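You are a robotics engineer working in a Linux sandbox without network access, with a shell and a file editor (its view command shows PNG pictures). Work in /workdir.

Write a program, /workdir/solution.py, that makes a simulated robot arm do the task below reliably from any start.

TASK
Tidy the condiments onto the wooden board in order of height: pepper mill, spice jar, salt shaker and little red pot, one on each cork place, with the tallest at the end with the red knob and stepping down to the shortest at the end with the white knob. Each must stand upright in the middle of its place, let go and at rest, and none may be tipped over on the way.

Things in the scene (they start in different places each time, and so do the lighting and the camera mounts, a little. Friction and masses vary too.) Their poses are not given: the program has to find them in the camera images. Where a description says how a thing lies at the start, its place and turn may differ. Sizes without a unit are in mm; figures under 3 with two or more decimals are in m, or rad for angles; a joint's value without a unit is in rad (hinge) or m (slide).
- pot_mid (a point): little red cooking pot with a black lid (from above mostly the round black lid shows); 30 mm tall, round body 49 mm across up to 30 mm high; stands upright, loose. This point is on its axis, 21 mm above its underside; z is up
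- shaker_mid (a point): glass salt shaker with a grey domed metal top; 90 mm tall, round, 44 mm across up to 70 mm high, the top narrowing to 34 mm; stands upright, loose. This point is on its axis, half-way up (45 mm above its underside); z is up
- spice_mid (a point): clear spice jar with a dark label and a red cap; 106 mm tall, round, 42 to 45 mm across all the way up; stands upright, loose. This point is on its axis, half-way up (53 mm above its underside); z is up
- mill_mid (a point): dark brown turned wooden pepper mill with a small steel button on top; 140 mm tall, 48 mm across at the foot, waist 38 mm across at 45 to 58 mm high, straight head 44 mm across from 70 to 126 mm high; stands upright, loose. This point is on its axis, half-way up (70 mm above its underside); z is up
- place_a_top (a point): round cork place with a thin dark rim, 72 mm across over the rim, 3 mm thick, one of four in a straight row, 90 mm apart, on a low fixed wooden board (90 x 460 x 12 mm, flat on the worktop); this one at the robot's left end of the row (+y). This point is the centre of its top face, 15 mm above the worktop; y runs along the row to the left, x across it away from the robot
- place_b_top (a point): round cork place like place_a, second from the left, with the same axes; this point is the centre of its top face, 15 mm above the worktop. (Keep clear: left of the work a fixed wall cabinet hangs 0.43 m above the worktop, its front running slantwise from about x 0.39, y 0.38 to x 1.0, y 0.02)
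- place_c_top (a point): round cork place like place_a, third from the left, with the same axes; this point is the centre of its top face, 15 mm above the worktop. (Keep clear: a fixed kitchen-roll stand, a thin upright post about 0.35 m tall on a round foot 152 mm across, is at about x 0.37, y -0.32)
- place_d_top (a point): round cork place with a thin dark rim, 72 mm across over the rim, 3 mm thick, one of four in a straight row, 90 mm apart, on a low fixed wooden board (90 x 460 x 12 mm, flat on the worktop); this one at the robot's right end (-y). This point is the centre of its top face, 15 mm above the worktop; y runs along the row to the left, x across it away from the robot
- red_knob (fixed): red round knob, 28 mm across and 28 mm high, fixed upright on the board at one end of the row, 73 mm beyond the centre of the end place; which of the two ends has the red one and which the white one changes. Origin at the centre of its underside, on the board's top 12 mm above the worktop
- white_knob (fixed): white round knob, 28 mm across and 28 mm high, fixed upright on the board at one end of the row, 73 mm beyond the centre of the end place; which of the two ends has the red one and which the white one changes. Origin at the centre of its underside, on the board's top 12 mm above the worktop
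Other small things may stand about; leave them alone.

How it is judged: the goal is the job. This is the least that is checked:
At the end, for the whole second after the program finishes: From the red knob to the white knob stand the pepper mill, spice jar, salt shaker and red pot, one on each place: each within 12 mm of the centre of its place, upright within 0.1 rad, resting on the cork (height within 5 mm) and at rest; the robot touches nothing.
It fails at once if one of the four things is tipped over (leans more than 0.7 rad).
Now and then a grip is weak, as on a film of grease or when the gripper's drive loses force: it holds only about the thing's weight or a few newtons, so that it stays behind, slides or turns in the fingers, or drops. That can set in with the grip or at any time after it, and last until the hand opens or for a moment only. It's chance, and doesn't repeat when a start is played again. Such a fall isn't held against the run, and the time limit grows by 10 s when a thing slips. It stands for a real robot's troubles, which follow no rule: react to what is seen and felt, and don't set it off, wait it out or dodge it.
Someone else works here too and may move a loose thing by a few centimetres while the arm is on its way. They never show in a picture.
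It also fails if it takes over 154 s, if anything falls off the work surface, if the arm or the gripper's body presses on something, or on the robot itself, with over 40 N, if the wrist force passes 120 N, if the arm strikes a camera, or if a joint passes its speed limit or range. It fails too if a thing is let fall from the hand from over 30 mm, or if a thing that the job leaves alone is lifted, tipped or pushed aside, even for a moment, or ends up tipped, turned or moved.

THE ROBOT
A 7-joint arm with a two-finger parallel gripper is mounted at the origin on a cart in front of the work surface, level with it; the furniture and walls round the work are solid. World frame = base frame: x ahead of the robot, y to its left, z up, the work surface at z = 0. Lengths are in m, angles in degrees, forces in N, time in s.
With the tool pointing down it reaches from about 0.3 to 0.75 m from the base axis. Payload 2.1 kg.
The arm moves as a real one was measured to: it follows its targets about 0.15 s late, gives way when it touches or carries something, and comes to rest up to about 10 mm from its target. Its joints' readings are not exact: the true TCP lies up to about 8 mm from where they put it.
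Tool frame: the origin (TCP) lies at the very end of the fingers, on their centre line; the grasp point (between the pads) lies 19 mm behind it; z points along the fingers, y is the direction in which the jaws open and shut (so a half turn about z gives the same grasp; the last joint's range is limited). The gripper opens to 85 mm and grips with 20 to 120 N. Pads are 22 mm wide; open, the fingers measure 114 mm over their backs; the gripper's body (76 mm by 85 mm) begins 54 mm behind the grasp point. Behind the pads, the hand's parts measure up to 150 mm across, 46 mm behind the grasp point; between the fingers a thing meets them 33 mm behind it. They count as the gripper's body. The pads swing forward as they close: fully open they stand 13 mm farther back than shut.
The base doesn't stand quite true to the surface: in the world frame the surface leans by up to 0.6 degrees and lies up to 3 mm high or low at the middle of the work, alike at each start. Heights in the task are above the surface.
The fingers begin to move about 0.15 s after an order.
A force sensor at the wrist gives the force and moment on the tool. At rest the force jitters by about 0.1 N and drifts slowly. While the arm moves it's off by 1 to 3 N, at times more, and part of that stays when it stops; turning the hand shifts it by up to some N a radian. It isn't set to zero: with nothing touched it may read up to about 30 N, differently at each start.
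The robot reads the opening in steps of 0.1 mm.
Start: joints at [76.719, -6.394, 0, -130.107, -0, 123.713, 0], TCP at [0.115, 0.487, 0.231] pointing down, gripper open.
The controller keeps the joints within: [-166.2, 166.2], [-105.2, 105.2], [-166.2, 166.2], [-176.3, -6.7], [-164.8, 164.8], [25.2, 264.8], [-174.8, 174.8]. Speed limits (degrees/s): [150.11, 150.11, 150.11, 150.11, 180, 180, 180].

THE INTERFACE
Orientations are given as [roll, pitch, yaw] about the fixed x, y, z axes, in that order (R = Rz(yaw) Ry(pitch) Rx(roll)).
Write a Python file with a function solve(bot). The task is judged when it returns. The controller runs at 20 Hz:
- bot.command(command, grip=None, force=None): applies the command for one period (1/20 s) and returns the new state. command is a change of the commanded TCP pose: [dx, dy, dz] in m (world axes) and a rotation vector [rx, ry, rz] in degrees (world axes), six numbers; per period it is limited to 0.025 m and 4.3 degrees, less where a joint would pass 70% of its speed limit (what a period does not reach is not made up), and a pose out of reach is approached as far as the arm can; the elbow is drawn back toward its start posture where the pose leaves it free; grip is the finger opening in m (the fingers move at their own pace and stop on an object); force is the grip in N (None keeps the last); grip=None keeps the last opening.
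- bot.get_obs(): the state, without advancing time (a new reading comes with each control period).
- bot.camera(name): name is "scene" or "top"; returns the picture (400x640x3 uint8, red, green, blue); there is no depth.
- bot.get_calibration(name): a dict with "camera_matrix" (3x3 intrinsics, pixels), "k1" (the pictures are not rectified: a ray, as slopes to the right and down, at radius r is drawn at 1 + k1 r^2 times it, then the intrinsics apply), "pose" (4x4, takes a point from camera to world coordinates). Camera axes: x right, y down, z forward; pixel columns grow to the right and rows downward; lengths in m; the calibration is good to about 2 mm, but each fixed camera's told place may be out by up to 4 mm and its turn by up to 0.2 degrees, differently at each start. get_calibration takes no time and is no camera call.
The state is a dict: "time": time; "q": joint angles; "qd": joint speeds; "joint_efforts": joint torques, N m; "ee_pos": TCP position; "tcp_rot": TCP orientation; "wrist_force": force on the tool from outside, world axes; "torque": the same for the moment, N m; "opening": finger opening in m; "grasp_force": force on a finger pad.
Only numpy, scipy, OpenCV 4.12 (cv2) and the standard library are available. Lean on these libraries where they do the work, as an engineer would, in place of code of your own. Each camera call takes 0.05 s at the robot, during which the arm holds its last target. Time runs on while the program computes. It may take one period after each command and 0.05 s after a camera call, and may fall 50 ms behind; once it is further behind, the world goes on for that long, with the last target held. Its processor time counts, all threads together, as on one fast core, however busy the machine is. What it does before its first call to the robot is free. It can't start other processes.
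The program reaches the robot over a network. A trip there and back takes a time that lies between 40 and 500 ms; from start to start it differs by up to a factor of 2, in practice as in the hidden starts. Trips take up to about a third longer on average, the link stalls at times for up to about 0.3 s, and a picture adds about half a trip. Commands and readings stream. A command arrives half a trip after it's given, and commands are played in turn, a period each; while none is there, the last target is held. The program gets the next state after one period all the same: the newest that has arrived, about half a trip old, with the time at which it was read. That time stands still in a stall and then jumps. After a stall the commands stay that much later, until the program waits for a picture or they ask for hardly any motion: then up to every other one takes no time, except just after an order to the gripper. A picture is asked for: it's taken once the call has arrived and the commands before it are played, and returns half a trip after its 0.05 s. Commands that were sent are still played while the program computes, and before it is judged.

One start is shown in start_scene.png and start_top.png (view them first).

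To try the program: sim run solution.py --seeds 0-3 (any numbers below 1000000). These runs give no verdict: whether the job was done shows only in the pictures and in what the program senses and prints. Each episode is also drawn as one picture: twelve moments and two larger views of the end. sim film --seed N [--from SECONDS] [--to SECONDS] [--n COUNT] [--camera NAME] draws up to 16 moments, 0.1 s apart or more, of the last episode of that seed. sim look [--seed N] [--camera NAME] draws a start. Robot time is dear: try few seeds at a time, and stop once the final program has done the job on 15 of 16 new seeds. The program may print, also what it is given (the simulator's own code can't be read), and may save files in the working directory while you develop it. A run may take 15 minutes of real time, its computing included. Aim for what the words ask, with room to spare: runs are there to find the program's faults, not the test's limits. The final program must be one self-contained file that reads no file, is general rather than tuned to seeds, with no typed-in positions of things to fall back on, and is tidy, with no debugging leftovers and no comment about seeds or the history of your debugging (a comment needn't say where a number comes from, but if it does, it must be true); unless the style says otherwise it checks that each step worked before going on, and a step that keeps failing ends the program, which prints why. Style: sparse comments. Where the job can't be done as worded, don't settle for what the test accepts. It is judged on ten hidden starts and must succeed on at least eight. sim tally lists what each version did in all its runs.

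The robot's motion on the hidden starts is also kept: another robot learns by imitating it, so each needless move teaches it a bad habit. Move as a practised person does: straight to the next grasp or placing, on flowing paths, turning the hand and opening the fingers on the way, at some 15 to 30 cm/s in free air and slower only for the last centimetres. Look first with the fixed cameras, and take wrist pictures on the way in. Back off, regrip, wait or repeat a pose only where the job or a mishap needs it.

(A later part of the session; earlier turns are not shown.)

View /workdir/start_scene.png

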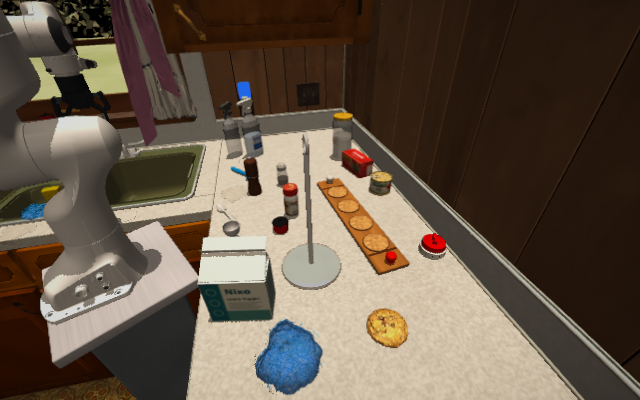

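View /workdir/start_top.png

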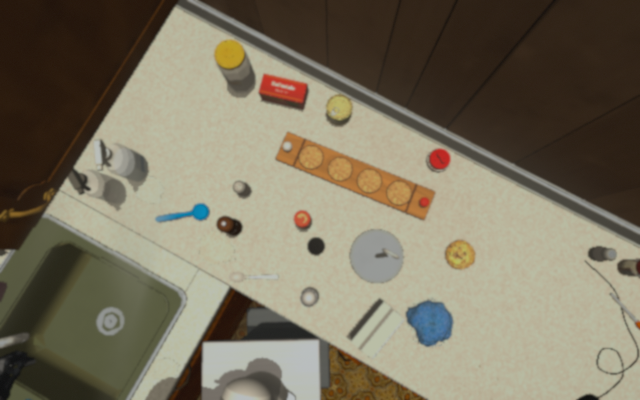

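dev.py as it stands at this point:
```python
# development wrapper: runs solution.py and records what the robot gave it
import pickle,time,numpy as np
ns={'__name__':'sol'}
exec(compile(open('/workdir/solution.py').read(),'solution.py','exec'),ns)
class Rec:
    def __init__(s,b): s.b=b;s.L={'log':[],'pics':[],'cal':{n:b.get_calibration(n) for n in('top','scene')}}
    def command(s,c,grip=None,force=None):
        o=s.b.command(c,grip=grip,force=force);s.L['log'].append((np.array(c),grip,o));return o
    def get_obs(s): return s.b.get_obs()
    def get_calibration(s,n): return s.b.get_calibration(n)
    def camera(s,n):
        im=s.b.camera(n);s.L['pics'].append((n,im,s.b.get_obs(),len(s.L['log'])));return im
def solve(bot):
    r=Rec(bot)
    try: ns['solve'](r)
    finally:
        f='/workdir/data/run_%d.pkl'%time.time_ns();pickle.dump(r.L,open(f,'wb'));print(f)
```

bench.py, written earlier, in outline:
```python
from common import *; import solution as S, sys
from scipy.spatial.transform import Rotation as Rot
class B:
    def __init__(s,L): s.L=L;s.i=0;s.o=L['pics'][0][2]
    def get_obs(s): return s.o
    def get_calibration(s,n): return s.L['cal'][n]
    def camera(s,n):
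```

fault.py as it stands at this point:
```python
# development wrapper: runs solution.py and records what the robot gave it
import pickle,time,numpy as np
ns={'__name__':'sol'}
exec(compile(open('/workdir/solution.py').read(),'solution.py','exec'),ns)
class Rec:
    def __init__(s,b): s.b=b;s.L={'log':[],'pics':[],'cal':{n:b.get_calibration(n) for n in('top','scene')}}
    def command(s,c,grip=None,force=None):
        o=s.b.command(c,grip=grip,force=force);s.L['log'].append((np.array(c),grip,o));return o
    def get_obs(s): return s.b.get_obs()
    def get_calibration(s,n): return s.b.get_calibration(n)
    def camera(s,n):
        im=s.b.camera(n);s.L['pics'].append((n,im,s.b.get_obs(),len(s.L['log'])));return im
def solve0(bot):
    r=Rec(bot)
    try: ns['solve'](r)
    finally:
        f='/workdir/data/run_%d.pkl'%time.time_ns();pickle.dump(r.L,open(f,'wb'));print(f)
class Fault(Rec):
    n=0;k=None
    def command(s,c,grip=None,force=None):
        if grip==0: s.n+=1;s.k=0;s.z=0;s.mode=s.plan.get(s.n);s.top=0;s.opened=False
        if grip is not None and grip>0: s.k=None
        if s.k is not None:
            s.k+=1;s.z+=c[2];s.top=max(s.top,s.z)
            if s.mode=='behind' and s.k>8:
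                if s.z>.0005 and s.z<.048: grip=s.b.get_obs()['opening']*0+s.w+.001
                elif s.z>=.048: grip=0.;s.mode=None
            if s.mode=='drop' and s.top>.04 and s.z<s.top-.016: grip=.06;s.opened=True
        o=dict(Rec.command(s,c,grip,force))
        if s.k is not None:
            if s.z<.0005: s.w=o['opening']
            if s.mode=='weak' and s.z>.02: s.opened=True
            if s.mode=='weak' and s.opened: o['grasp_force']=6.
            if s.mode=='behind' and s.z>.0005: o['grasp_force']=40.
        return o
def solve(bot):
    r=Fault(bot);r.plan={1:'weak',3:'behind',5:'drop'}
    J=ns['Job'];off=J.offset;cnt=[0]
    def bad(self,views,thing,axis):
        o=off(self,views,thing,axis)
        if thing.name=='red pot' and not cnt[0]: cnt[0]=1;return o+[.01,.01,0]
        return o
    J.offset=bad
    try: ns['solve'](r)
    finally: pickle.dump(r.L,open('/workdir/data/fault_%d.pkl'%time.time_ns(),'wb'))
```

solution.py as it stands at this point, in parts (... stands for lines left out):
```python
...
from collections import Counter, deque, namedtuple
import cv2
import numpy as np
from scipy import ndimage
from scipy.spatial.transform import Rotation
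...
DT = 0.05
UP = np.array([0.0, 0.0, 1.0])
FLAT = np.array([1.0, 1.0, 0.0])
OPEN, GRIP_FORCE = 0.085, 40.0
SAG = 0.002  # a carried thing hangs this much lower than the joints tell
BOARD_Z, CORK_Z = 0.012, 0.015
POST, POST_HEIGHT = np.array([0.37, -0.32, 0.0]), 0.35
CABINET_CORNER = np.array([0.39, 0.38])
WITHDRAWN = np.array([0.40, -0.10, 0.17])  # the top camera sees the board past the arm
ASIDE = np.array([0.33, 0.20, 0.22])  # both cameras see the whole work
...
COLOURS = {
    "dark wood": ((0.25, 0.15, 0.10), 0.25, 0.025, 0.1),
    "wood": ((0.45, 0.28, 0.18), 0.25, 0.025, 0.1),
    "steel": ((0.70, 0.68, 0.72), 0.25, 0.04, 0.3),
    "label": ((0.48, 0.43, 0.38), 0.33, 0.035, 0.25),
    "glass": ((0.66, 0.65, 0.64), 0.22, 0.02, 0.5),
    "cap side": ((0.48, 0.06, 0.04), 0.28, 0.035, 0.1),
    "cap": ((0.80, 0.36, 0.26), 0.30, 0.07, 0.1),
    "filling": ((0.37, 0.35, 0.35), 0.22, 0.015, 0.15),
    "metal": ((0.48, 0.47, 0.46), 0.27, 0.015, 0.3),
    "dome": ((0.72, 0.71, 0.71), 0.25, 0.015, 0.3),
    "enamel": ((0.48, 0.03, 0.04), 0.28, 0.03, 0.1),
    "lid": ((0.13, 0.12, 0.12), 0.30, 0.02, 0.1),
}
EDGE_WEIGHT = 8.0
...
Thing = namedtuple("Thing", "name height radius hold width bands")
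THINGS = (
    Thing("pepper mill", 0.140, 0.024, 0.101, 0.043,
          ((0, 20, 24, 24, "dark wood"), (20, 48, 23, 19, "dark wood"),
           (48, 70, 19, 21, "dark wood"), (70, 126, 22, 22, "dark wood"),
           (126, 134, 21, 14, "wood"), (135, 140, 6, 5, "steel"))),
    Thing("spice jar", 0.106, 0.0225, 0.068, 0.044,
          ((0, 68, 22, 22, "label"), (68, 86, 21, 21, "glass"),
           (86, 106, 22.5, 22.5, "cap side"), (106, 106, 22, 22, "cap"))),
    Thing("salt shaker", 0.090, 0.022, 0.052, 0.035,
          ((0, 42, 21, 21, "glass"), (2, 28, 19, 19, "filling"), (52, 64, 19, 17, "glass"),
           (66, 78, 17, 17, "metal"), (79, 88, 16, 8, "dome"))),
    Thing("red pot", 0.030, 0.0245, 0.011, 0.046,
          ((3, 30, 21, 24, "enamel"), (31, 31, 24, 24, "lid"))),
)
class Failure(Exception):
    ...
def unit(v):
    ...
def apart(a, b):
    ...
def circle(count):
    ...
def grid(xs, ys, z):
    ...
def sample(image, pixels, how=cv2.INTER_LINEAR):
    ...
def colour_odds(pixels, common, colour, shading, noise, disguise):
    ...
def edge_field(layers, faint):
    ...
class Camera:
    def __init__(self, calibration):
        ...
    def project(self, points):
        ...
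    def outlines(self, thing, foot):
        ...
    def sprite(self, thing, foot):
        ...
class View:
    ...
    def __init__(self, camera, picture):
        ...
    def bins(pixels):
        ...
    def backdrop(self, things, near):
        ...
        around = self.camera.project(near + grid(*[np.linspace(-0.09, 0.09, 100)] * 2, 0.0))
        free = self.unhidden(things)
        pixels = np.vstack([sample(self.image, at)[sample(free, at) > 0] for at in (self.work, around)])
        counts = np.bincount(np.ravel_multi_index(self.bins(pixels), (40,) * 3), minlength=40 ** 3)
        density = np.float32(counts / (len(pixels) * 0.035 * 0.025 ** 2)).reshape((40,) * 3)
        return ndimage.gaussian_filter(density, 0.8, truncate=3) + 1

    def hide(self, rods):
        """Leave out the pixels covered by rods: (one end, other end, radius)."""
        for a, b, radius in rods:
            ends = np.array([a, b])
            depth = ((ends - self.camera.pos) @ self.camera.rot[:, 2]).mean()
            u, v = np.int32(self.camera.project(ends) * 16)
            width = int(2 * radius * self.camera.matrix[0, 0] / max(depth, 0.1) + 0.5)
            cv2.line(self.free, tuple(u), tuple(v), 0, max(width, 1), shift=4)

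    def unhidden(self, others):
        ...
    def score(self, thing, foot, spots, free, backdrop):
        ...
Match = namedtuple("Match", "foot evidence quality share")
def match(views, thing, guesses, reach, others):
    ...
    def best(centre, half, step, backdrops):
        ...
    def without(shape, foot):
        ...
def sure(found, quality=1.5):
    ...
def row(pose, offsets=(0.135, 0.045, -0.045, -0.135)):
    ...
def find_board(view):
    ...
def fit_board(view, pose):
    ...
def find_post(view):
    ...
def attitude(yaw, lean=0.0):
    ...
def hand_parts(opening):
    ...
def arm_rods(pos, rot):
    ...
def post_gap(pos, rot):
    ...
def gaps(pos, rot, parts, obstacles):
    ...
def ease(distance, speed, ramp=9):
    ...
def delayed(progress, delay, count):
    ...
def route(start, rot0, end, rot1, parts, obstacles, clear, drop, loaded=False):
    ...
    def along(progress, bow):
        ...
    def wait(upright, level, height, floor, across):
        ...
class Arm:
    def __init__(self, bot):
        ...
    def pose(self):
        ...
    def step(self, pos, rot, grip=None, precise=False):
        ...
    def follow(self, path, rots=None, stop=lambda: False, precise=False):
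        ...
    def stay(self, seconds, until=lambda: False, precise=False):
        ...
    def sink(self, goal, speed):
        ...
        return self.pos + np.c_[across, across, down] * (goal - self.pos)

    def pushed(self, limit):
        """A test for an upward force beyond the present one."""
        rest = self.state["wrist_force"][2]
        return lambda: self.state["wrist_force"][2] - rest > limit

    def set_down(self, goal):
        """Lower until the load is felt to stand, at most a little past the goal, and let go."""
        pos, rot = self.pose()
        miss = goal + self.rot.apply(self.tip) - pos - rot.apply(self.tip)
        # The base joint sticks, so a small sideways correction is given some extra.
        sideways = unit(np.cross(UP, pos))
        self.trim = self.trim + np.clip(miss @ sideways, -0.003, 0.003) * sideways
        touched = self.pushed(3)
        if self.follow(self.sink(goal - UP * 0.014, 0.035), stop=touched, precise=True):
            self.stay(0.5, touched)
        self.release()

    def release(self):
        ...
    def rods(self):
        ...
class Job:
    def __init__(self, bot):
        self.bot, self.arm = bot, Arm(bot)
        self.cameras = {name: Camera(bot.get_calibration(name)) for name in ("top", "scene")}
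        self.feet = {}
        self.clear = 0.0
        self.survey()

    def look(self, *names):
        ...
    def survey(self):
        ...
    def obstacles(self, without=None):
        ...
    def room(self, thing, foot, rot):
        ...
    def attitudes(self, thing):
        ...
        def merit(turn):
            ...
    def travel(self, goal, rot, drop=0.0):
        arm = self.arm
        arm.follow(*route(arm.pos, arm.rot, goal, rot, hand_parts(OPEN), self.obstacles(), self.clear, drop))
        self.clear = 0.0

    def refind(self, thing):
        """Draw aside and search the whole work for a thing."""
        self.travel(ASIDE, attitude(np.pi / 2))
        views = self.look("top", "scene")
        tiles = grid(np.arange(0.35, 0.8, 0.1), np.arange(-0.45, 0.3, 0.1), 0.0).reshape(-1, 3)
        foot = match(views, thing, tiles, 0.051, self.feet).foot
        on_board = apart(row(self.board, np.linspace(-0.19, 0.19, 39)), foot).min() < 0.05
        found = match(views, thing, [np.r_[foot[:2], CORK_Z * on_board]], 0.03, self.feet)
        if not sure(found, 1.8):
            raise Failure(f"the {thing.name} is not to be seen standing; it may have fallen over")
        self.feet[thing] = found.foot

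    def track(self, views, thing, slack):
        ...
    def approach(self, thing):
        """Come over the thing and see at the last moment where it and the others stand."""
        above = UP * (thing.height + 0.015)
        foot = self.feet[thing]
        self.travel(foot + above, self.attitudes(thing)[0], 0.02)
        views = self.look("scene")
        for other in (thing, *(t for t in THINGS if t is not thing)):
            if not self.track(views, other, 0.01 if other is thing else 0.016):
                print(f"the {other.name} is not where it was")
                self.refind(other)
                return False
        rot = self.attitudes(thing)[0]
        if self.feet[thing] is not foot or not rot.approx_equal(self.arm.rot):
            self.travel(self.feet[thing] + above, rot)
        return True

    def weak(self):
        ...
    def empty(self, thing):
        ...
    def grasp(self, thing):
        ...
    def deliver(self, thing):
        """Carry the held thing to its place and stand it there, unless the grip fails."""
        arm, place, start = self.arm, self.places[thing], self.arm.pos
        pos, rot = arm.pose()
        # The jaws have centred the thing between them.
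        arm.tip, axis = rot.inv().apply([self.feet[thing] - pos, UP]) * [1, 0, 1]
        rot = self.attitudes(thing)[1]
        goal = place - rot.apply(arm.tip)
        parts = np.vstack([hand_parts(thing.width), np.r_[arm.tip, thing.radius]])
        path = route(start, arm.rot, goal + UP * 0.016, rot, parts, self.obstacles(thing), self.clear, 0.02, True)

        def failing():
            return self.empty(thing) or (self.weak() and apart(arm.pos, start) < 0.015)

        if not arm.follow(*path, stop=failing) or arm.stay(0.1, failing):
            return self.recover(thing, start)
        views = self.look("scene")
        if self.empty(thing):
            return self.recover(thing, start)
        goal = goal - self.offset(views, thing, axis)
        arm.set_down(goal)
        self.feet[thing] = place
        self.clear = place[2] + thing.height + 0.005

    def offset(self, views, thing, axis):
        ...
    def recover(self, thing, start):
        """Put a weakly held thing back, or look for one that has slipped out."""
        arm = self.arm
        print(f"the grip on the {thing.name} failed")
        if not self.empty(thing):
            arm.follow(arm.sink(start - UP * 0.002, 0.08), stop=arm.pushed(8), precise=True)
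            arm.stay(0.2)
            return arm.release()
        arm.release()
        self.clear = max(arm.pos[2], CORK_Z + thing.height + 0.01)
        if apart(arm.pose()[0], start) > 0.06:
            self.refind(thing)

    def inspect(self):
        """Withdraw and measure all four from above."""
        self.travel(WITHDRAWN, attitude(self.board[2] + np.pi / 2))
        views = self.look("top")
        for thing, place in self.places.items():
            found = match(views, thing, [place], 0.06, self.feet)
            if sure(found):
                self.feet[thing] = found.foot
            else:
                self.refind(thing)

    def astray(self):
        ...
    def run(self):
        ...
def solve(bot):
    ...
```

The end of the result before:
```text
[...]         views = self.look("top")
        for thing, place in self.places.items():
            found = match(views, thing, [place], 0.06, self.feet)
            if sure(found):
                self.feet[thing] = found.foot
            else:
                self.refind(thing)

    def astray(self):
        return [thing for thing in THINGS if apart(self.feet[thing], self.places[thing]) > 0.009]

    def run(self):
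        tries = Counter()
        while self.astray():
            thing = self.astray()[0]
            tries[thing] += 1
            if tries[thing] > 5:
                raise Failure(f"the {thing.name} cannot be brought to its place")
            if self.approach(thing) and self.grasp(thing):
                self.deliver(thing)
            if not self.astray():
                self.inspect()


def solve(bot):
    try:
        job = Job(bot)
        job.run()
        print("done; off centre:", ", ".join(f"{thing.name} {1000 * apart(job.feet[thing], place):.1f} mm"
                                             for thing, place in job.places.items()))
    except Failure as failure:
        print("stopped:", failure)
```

```bash
cd /workdir; python3 - <<'E'
s=open('solution.py').read()
def rep(a,b):
    global s
    assert s.count(a)==1,(a,s.count(a)); s=s.replace(a,b)
rep('''            arm.follow(arm.sink(start - UP * 0.002, 0.08), stop=arm.pushed(8), precise=True)
''','''            bumped = arm.pushed(8)
            arm.follow(arm.sink(start - UP * 0.002, 0.08), stop=lambda: bumped() or self.empty(thing), precise=True)
''')
rep("self.attitudes(thing)[0], 0.02)","self.attitudes(thing)[0], min(0.02, apart(self.arm.pos, foot) / 3))")
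rep("        self.clear = 0.0\n        self.survey()","        self.clear = 0.0  # height the TCP must gain before it moves sideways\n        self.survey()")
rep("    def hide(self, rods)","    def hide(self, rods)")
open('solution.py','w').write(s)
E
sim run solution.py --seeds 200-207 | grep -v printed | tee fin1.txt
```

```text
seed 200: ran (32.59 s, 0.53 s of it while the program computed)
  peaks (forces smoothed over 0.04 s; joint_speed as a share of its limit): {'wrist_N': 6.96, 'joint_speed': 0.41}
    done; off centre: pepper mill 4.9 mm, spice jar 0.5 mm, salt shaker 3.6 mm, red pot 2.8 mm
seed 201: ran (33.67 s, 0.7 s of it while the program computed)
  peaks (forces smoothed over 0.04 s; joint_speed as a share of its limit): {'wrist_N': 7.49, 'joint_speed': 0.41}
    done; off centre: pepper mill 6.7 mm, spice jar 3.4 mm, salt shaker 1.1 mm, red pot 2.2 mm
seed 202: ran (42.73 s, 0.84 s of it while the program computed)
  peaks (forces smoothed over 0.04 s; joint_speed as a share of its limit): {'wrist_N': 13.33, 'joint_speed': 0.39}
    the grip on the pepper mill failed
    the pepper mill has moved
    the grip on the spice jar failed
    the spice jar has moved
    done; off centre: pepper mill 7.0 mm, spice jar 1.5 mm, salt shaker 3.9 mm, red pot 2.5 mm
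seed 203: ran (34.93 s, 0.84 s of it while the program computed)
  peaks (forces smoothed over 0.04 s; joint_speed as a share of its limit): {'wrist_N': 9.48, 'joint_speed': 0.37}; upsets: ['mill was moved 23 mm at 4.6 s']
    the pepper mill has moved
    done; off centre: pepper mill 1.1 mm, spice jar 1.8 mm, salt shaker 4.0 mm, red pot 5.2 mm
seed 204: ran (39.58 s, 1.09 s of it while the program computed)
  peaks (forces smoothed over 0.04 s; joint_speed as a share of its limit): {'wrist_N': 7.71, 'joint_speed': 0.4}
    the grip on the red pot failed
    done; off centre: pepper mill 5.2 mm, spice jar 1.8 mm, salt shaker 8.3 mm, red pot 2.7 mm
seed 205: ran (51.5 s, 0.85 s of it while the program computed)
  peaks (forces smoothed over 0.04 s; joint_speed as a share of its limit): {'wrist_N': 10.39, 'joint_speed': 0.4}; upsets: ['mill was moved 21 mm at 3.7 s']
    the pepper mill has moved
    done; off centre: pepper mill 3.6 mm, spice jar 2.0 mm, salt shaker 7.4 mm, red pot 1.6 mm
seed 206: ran (34.31 s, 0.86 s of it while the program computed)
  peaks (forces smoothed over 0.04 s; joint_speed as a share of its limit): {'wrist_N': 7.8, 'joint_speed': 0.41}; upsets: ['mill was moved 22 mm at 4.1 s']
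    the pepper mill has moved
    done; off centre: pepper mill 5.9 mm, spice jar 0.5 mm, salt shaker 5.2 mm, red pot 4.6 mm
seed 207: ran (34.59 s, 0.83 s of it while the program computed)
  peaks (forces smoothed over 0.04 s; joint_speed as a share of its limit): {'wrist_N': 6.66, 'joint_speed': 0.41}; upsets: ['mill was moved 16 mm at 4.0 s']
    the pepper mill has moved
    done; off centre: pepper mill 2.5 mm, spice jar 4.6 mm, salt shaker 3.2 mm, red pot 1.8 mm
seed 200 drawn, picture: /workdir/pics/film_101_200.png
seed 201 drawn, picture: /workdir/pics/film_101_201.png
seed 202 drawn, picture: /workdir/pics/film_101_202.png
seed 203 drawn, picture: /workdir/pics/film_101_203.png
seed 204 drawn, picture: /workdir/pics/film_101_204.png
seed 205 drawn, picture: /workdir/pics/film_101_205.png
seed 206 drawn, picture: /workdir/pics/film_101_206.png
seed 207 drawn, picture: /workdir/pics/film_101_207.png
8 run
```

View /workdir/pics/film_101_205.png

```bash
cd /workdir; sim film --seed 202 --from 5 --to 8.5 --n 16; mkdir old2; mv data/run_* old2/; sim run dev.py --seeds 204-205 | grep -v drawn; python3 bench.py
```

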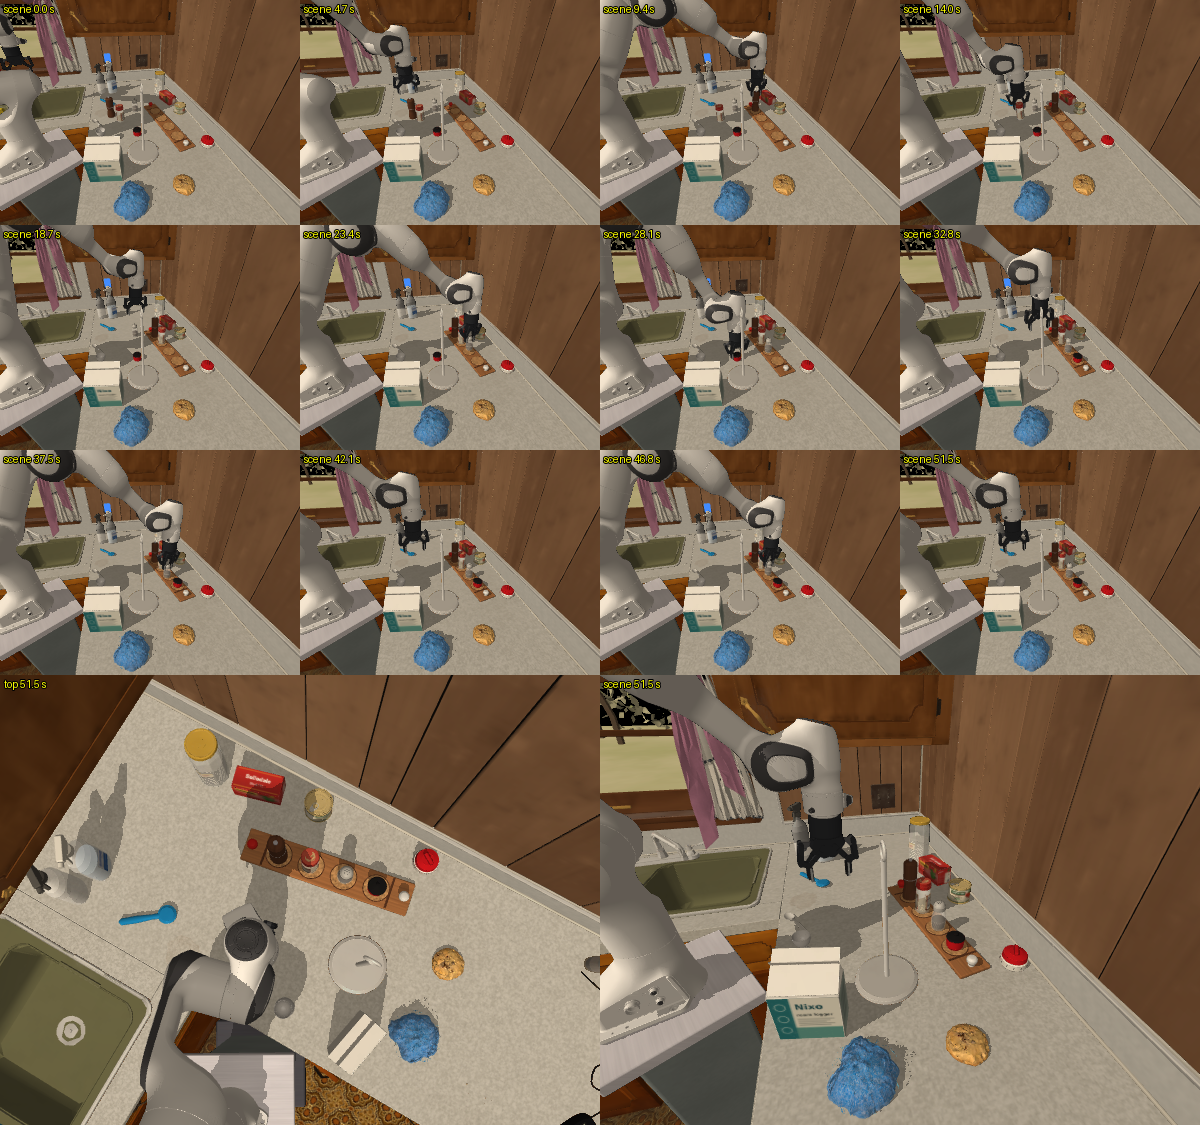

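```text
picture: /workdir/pics/part_0_202.png
seed 204: ran (31.67 s, 0.91 s of it while the program computed)
  peaks (forces smoothed over 0.04 s; joint_speed as a share of its limit): {'wrist_N': 7.68, 'joint_speed': 0.41}
  printed:
    done; off centre: pepper mill 6.8 mm, spice jar 1.8 mm, salt shaker 5.9 mm, red pot 4.1 mm
    /workdir/data/run_1799219253955287852.pkl
seed 205: ran (51.6 s, 0.95 s of it while the program computed)
  peaks (forces smoothed over 0.04 s; joint_speed as a share of its limit): {'wrist_N': 10.19, 'joint_speed': 0.4}; upsets: ['mill was moved 21 mm at 3.7 s']
  printed:
    the pepper mill has moved
    done; off centre: pepper mill 0.7 mm, spice jar 2.0 mm, salt shaker 7.2 mm, red pot 1.6 mm
    /workdir/data/run_1799219299453977315.pkl
2 run
pepper mill
   true lat    m -1.4 sd 2.3 [-3.7  0.9]
   true along  m  2.7 sd 2.3 [5.  0.3]
   true z      m -1.6 sd 1.2 [-0.4 -2.8]
   err lat     m -2.1 sd 1.6 [-0.4 -3.7]
   err along   m -2.5 sd 1.4 [-3.9 -1.1]
   q inhand    m  4.6 sd 0.5 [4.1 5.1]
   q final     m  5.7 sd 0.8 [5.  6.5]
   q hover     m  5.3 sd 0.8 [6.1 4.4]
   final lat   m -2.1 sd 2.0 [-4.1 -0. ]
   final along m  3.1 sd 2.4 [5.4 0.7]
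spice jar
   true lat    m -1.8 sd 1.2 [-0.6 -3.1]
   true along  m  1.3 sd 0.4 [1.7 0.9]
   true z      m -1.7 sd 0.3 [-1.4 -1.9]
   err lat     m -2.5 sd 0.5 [-3. -2.]
   err along   m -4.6 sd 0.7 [-5.3 -3.8]
   q inhand    m  2.4 sd 0.5 [3.  1.9]
   q final     m  4.1 sd 0.2 [4.3 3.9]
   q hover     m  3.4 sd 0.0 [3.4 3.5]
   final lat   m -0.7 sd 0.9 [ 0.2 -1.5]
   final along m  1.5 sd 0.3 [1.8 1.3]
salt shaker
   true lat    m -3.4 sd 3.4 [-0.  -6.9]
   true along  m -3.6 sd 0.3 [-3.9 -3.4]
   true z      m -0.4 sd 1.5 [-1.9  1.1]
   err lat     m -1.0 sd 3.1 [-4.1  2.1]
   err along   m  3.0 sd 1.4 [1.6 4.4]
   q inhand    m  2.6 sd 1.0 [3.6 1.5]
   q final     m  3.8 sd 0.3 [4.1 3.4]
   q hover     m  3.4 sd 1.1 [4.5 2.2]
   final lat   m -2.8 sd 5.2 [ 2.4 -8. ]
   final along m -6.8 sd 0.9 [-7.7 -5.9]
red pot
   true lat    m -3.3 sd 1.5 [-1.7 -4.8]
   true along  m -0.0 sd 0.4 [ 0.4 -0.4]
   true z      m -1.9 sd 0.1 [-2.  -1.7]
   err lat     m -1.2 sd 0.2 [-1.4 -1. ]
   err along   m -5.2 sd 0.9 [-4.3 -6. ]
   q inhand    m  4.9 sd 1.0 [5.9 3.9]
   q final     m  6.8 sd 0.3 [7.1 6.6]
   q hover     m  6.9 sd 1.1 [8.  5.8]
   final lat   m  1.0 sd 2.5 [ 3.5 -1.5]
   final along m -0.9 sd 1.2 [-2.1  0.4]
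```

```bash
cd /workdir; cat > a12.py <<'E'
from bench import *
rows=[]
for f in sorted(glob.glob('data/run_*')):
    L=pickle.load(open(f,'rb'));b=B(L);j=S.Job(b);P=L['pics'];t=S.THINGS[2];ims=[]
    ih=[i for i,p in enumerate(P) if p[0]=='scene' and p[2]['opening']<.04]
    for i in sorted(ih+[i for i in range(2,len(P)) if P[i][0]=='top']):
        b.i=i;V=j.look(P[i][0]);v=V[0];pl=j.places[t];g=pl+S.UP*(.015 if i in ih else 0)
        m=S.match(V,t,[g],.02,{**j.places,S.THINGS[3]:j.feet[S.THINGS[3]]});print(P[i][0],(m.foot-g)*1e3,m[1:])
        u,w=v.camera.project(pl+S.UP*.04).astype(int);k=6
        im=cv2.resize((v.image[w-30:w+30,u-24:u+24,::-1]*200).clip(0,255).astype(np.uint8),None,fx=k,fy=k,interpolation=cv2.INTER_CUBIC)
        for a in [a for a,c in v.camera.outlines(t,m.foot) if c in('metal','filling')]+[v.camera.project(pl+S.circle(40)*.036)]:
            for p in cv2.convexHull(np.int32((a-[u-24,w-30]+.5)*k)): cv2.circle(im,tuple(p[0]),1,(0,255,0),-1)
        ims.append(im)
    rows.append(np.hstack(ims+[ims[0]*0]*(6-len(ims))))
cv2.imwrite('pics/z.png',np.vstack(rows))
E
python3 a12.py
```

View /workdir/pics/z.png

View /workdir/pics/part_0_202.png

```text
scene [-3.5  0.   0. ] (np.float32(845.3202), np.float32(3.7163112), np.float32(0.7020437))
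top [-4. -7.  0.] (np.float32(974.2841), np.float32(4.1536226), np.float32(1.0))
scene [1.5 0.5 0. ] (np.float32(434.05066), np.float32(1.562129), np.float32(0.7533866))
top [-9.5  3.   0. ] (np.float32(829.9788), np.float32(3.460949), np.float32(1.0))
scene [-6.  4.  0.] (np.float32(407.89175), np.float32(1.487744), np.float32(0.74338037))
top [-10.  -4.   0.] (np.float32(833.1897), np.float32(3.474338), np.float32(1.0))
scene [-4.  7.  0.] (np.float32(375.96228), np.float32(1.3616998), np.float32(0.7486129))
top [-7.  -3.5  0. ] (np.float32(830.46814), np.float32(3.4629893), np.float32(1.0))
```

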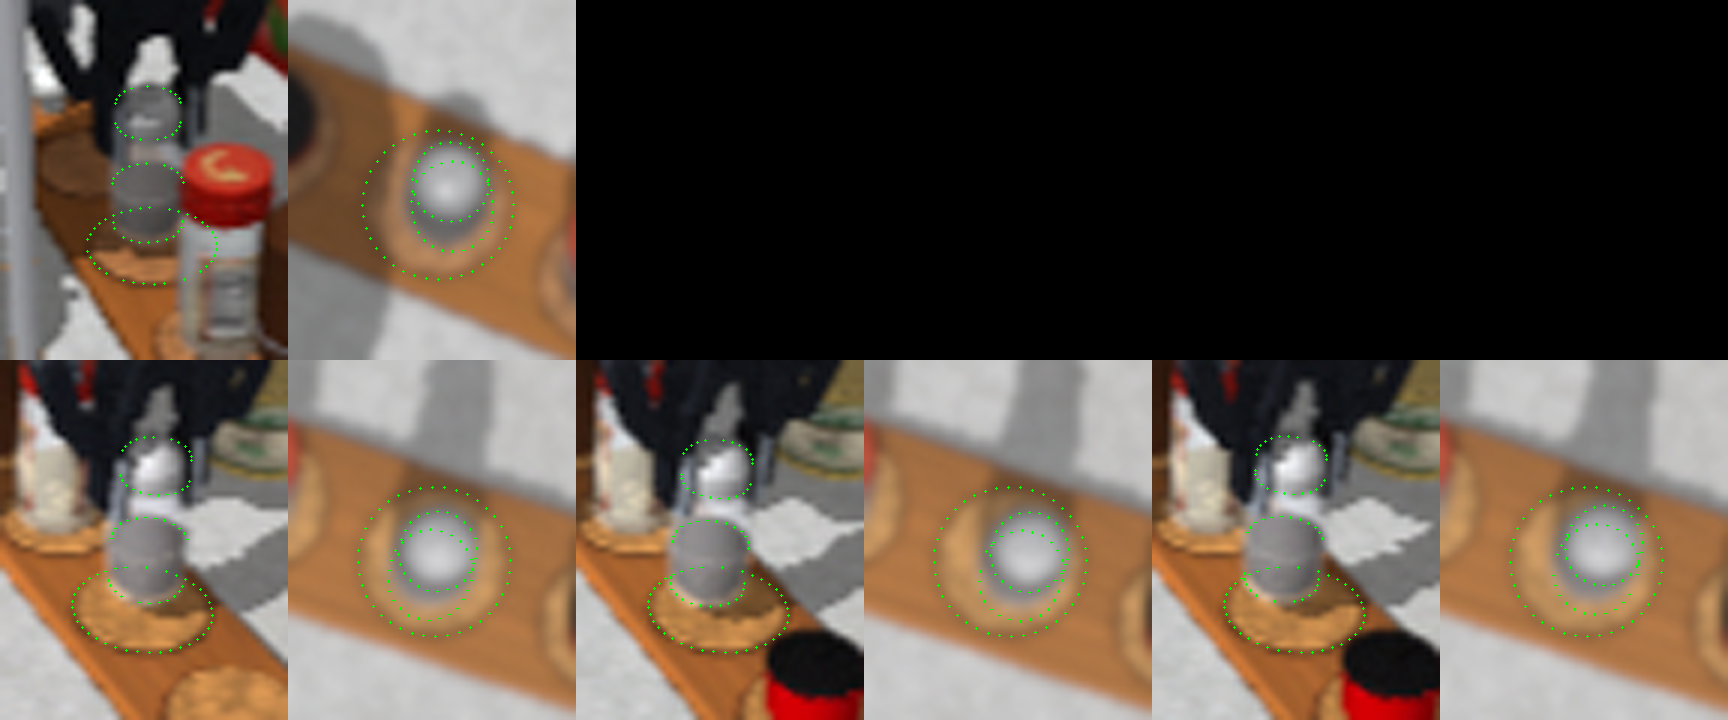

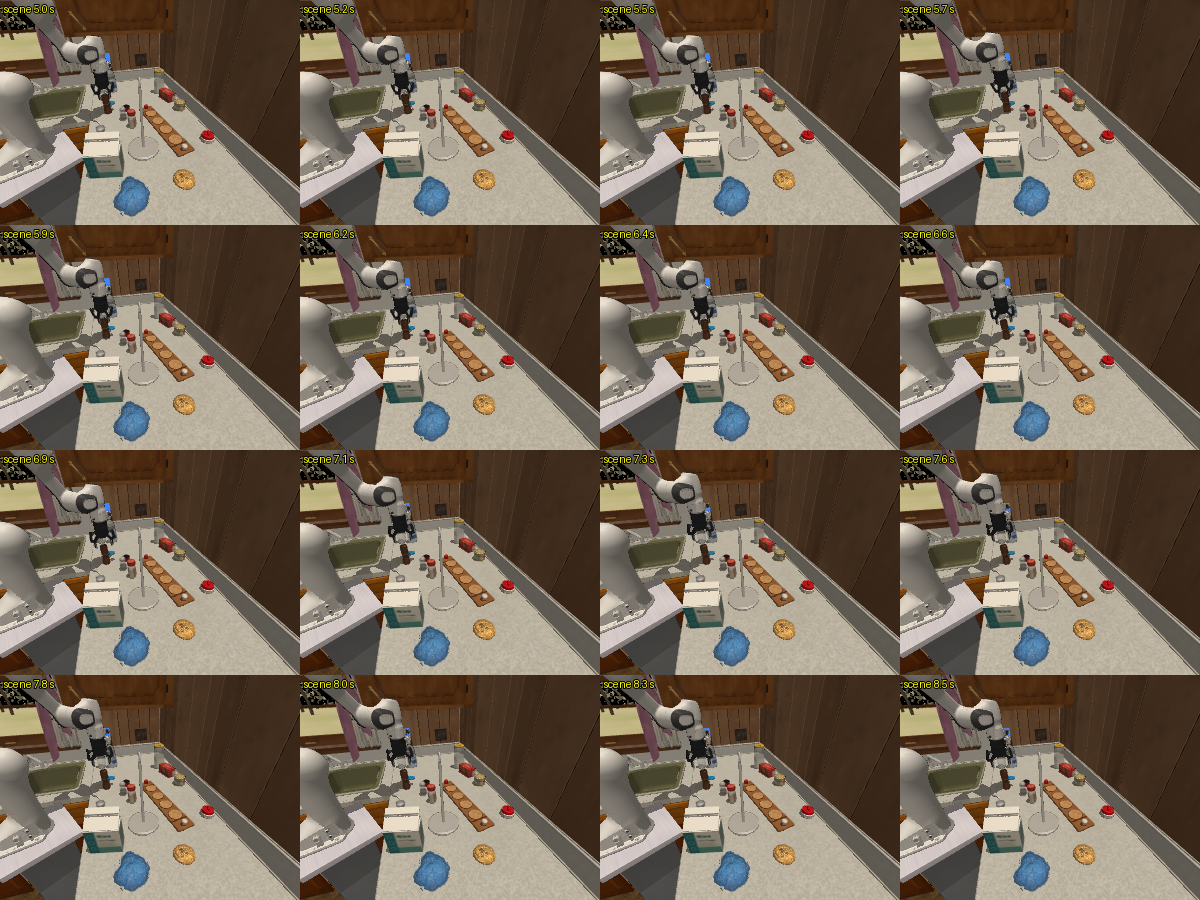

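```bash
cd /workdir; cat > a13.py <<'E'
from bench import *
R={t:[] for t in S.THINGS[:3]}
for f in sorted(set(glob.glob('data/run_*')+glob.glob('old2/run_*')+sorted(glob.glob('old/run_*'))[:12]),key=lambda f:f[-23:]):
    L=pickle.load(open(f,'rb'));b=B(L);j=S.Job(b);P=L['pics']
    ih=[i for i,p in enumerate(P) if p[0]=='scene' and p[2]['opening']<.06][:4]
    tp=[i for i in range(ih[3],len(P)) if P[i][0]=='top'][0]
    b.i=ih[3]-1;Vs=j.look('scene');b.i=tp;Vt=j.look('top');o={**j.places,S.THINGS[3]:j.feet[S.THINGS[3]]}
    for t in R:
        a,s,c=[S.match(V,t,[j.places[t]],.02,o) for V in(Vt,Vs,Vt+Vs)]
        R[t].append(np.r_[(a.foot-j.places[t])[:2]*1e3,(s.foot-j.places[t])[:2]*1e3,(c.foot-j.places[t])[:2]*1e3,s.share,s.quality])
for t in R:
    a=np.array(R[t]);ok=a[:,6]>.4;d=(a[:,2:4]-a[:,:2])[ok];print(t.name,'scene-top',d.mean(0),d.std(0),'top',a[:,:2].mean(0),a[:,:2].std(0),'both',a[:,4:6].mean(0),a[:,4:6].std(0))
print(a)
E
python3 a13.py; python3 -c "
import cv2;i=cv2.imread('pics/film_101_205.png');cv2.imwrite('pics/z.png',cv2.resize(i[825:920,235:420],None,fx=7,fy=7,interpolation=cv2.INTER_CUBIC))"
```

View /workdir/pics/z.png

```text
pepper mill scene-top [-0.5  0.5] [1.7 1.5] top [3.4 2.1] [3.2 2.1] both [3.1 2.2] [3.2 2. ]
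spice jar scene-top [-1.5  0.2] [1.2 0.9] top [1.2 2.4] [1.6 1.7] both [0.7 2.6] [1.7 1.6]
salt shaker scene-top [-0.9  2. ] [1.8 1.2] top [-0.1 -0.6] [2.5 2.6] both [-1.1  0.6] [1.9 2.4]
[[-2.  -1.5 -4.  -0.5 -3.5 -1.   0.9  3.8]
 [ 1.   1.5  1.   4.5  0.   2.5  0.9  4.6]
 [-0.5 -0.5 -1.5  1.  -1.5  0.5  1.   4.5]
 [-1.5  1.  -0.5  4.5 -1.5  3.5  0.8  3.8]
 [ 2.  -1.   1.5  2.5  1.   1.5  1.   5. ]
 [-1.  -4.  -1.5 -1.5 -1.5 -2.5  0.9  4.9]
 [-0.5  1.5 -1.   2.  -1.   1.5  1.   3.9]
 [ 1.5 -1.  -2.5  0.5 -1.5  0.5  1.   4.7]
 [-1.   1.   0.   3.  -1.   1.5  1.   3. ]
 [ 1.  -1.5 -0.5  1.5 -1.5  0.   1.   5.3]
 [ 4.5  1.   1.5  2.   2.   1.5  1.   4. ]
 [ 2.  -1.   1.   2.   1.5  0.5  1.   4.2]
 [-1.   3.5 -1.5  4.5 -1.5  4.   1.   4.1]
 [ 2.   0.   1.   2.5  1.   1.5  1.   4.1]
 [ 1.5 -4.5 -0.5 -2.  -1.  -3.   1.   3.7]
 [ 2.   1.  -0.5  3.   0.   2.   0.9  5.3]
 [-1.5  2.5 -3.   4.5 -3.   4.   1.   4.8]
 [ 2.   2.   1.   3.5  1.5  2.5  0.7  4.7]
 [-0.5  1.  -1.5  4.  -1.5  2.5  0.9  4. ]
 [ 2.  -1.5  1.5  1.   1.5 -0.5  0.9  4.4]
 [-0.5  1.5  0.   5.5 -1.   3.5  0.9  4.8]
 [ 2.5 -4.5  0.  -2.   1.  -3.   1.   4.7]
 [-0.5  1.  -3.   0.  -1.5  1.   0.8  3.5]
 [-1.5  2.  -4.5  3.5 -4.   3.5  1.   3.6]
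 [ 2.  -4.  -0.5 -2.   0.5 -1.5  1.   3.9]
 [-1.  -4.5 -0.5 -2.  -1.5 -3.5  0.9  3.4]
 [-1.  -3.5 -3.5 -1.  -3.5 -1.5  1.   5.2]
 [-4.  -7.  -1.5 -4.  -2.  -5.   0.8  4. ]
 [-9.5  3.  -4.5  2.  -7.   1.5  1.   1.8]]
```

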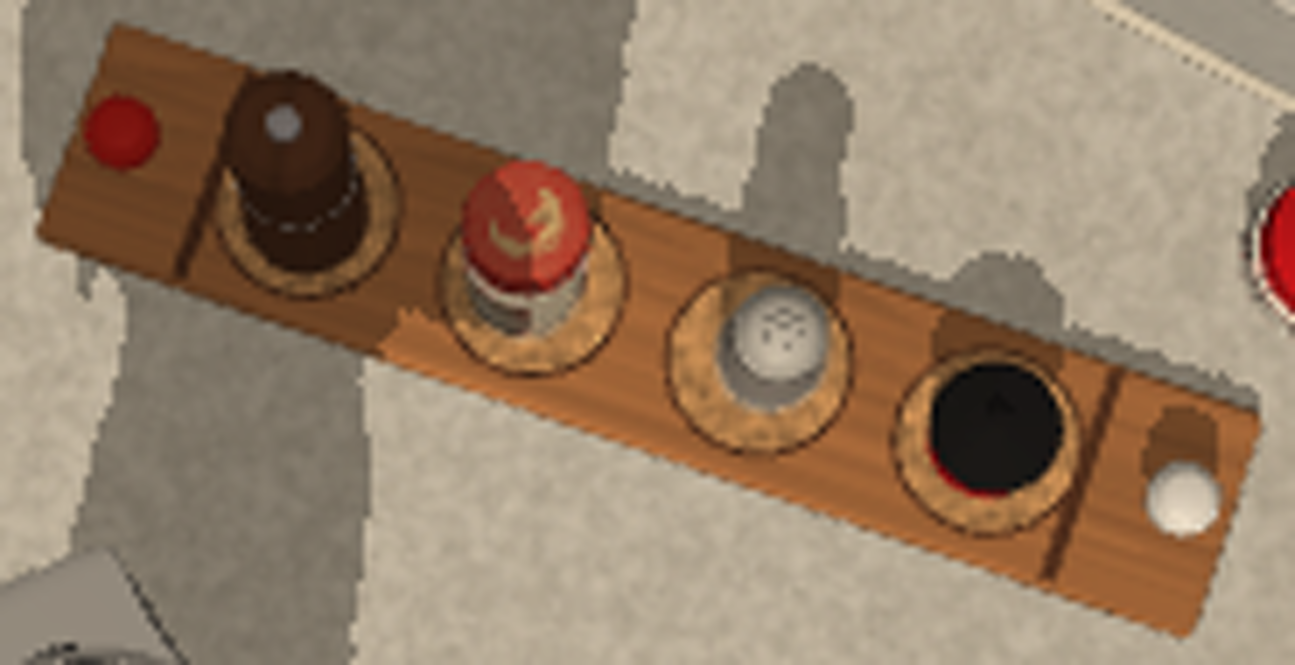

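```bash
cd /workdir; python3 - <<'E'
s=open('solution.py').read()
def rep(a,b):
    global s
    assert s.count(a)==1,(a,s.count(a)); s=s.replace(a,b)
rep('''            bumped = arm.pushed(8)
            arm.follow(arm.sink(start - UP * 0.002, 0.08), stop=lambda: bumped() or self.empty(thing), precise=True)
            arm.stay(0.2)
            return arm.release()
''','''            above = np.r_[start[:2], min(arm.pos[2], start[2] + 0.012)]
            if arm.follow(arm.sink(above, 0.08), stop=lambda: self.empty(thing)):
                if not arm.stay(0.3, lambda: self.empty(thing)):
                    return arm.set_down(start, 0.004)
''')
rep('''    def set_down(self, goal):
        """Lower until the load is felt to stand, at most a little past the goal, and let go."""''','''    def set_down(self, goal, past):
        """Lower until the load is felt to stand, at most `past` below the goal, and let go."""''')
rep("goal - UP * 0.014, 0.035","goal - UP * past, 0.035")
rep('''        goal = goal - self.offset(views, thing, axis)
        arm.set_down(goal)
''','''        arm.set_down(goal - self.offset(views, thing, axis), 0.014)
''')
rep('''measure all four from above."""''','''measure where all four stand."""''')
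rep('views = self.look("top")','views = self.look("top", "scene")')
open('solution.py','w').write(s)
E
sed -i "s/r.plan={1:'weak',3:'behind',5:'drop'}/r.plan={1:'weak',3:'behind',5:'weak',7:'drop'}/; s/s.w+.001/s.w+.004/" fault.py; sim run fault.py --seeds 204-205 | grep -v printed
```

```text
seed 204: ran (44.83 s, 0.88 s of it while the program computed)
  peaks (forces smoothed over 0.04 s; joint_speed as a share of its limit): {'wrist_N': 8.86, 'joint_speed': 0.42}
    the grip on the pepper mill failed
    the grip on the spice jar failed
    the grip on the salt shaker failed
    done; off centre: pepper mill 5.0 mm, spice jar 1.5 mm, salt shaker 3.8 mm, red pot 3.2 mm
seed 205: ran (53.25 s, 1.64 s of it while the program computed)
  peaks (forces smoothed over 0.04 s; joint_speed as a share of its limit): {'wrist_N': 7.9, 'joint_speed': 0.4}; upsets: ['mill was moved 21 mm at 3.8 s']
    the pepper mill has moved
    the grip on the pepper mill failed
    the grip on the spice jar failed
    the grip on the salt shaker failed
    the grip on the red pot failed
    stopped: the red pot is not to be seen standing; it may have fallen over
seed 204 drawn, picture: /workdir/pics/film_105_204.png
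seed 205 drawn, picture: /workdir/pics/film_105_205.png
2 run
```

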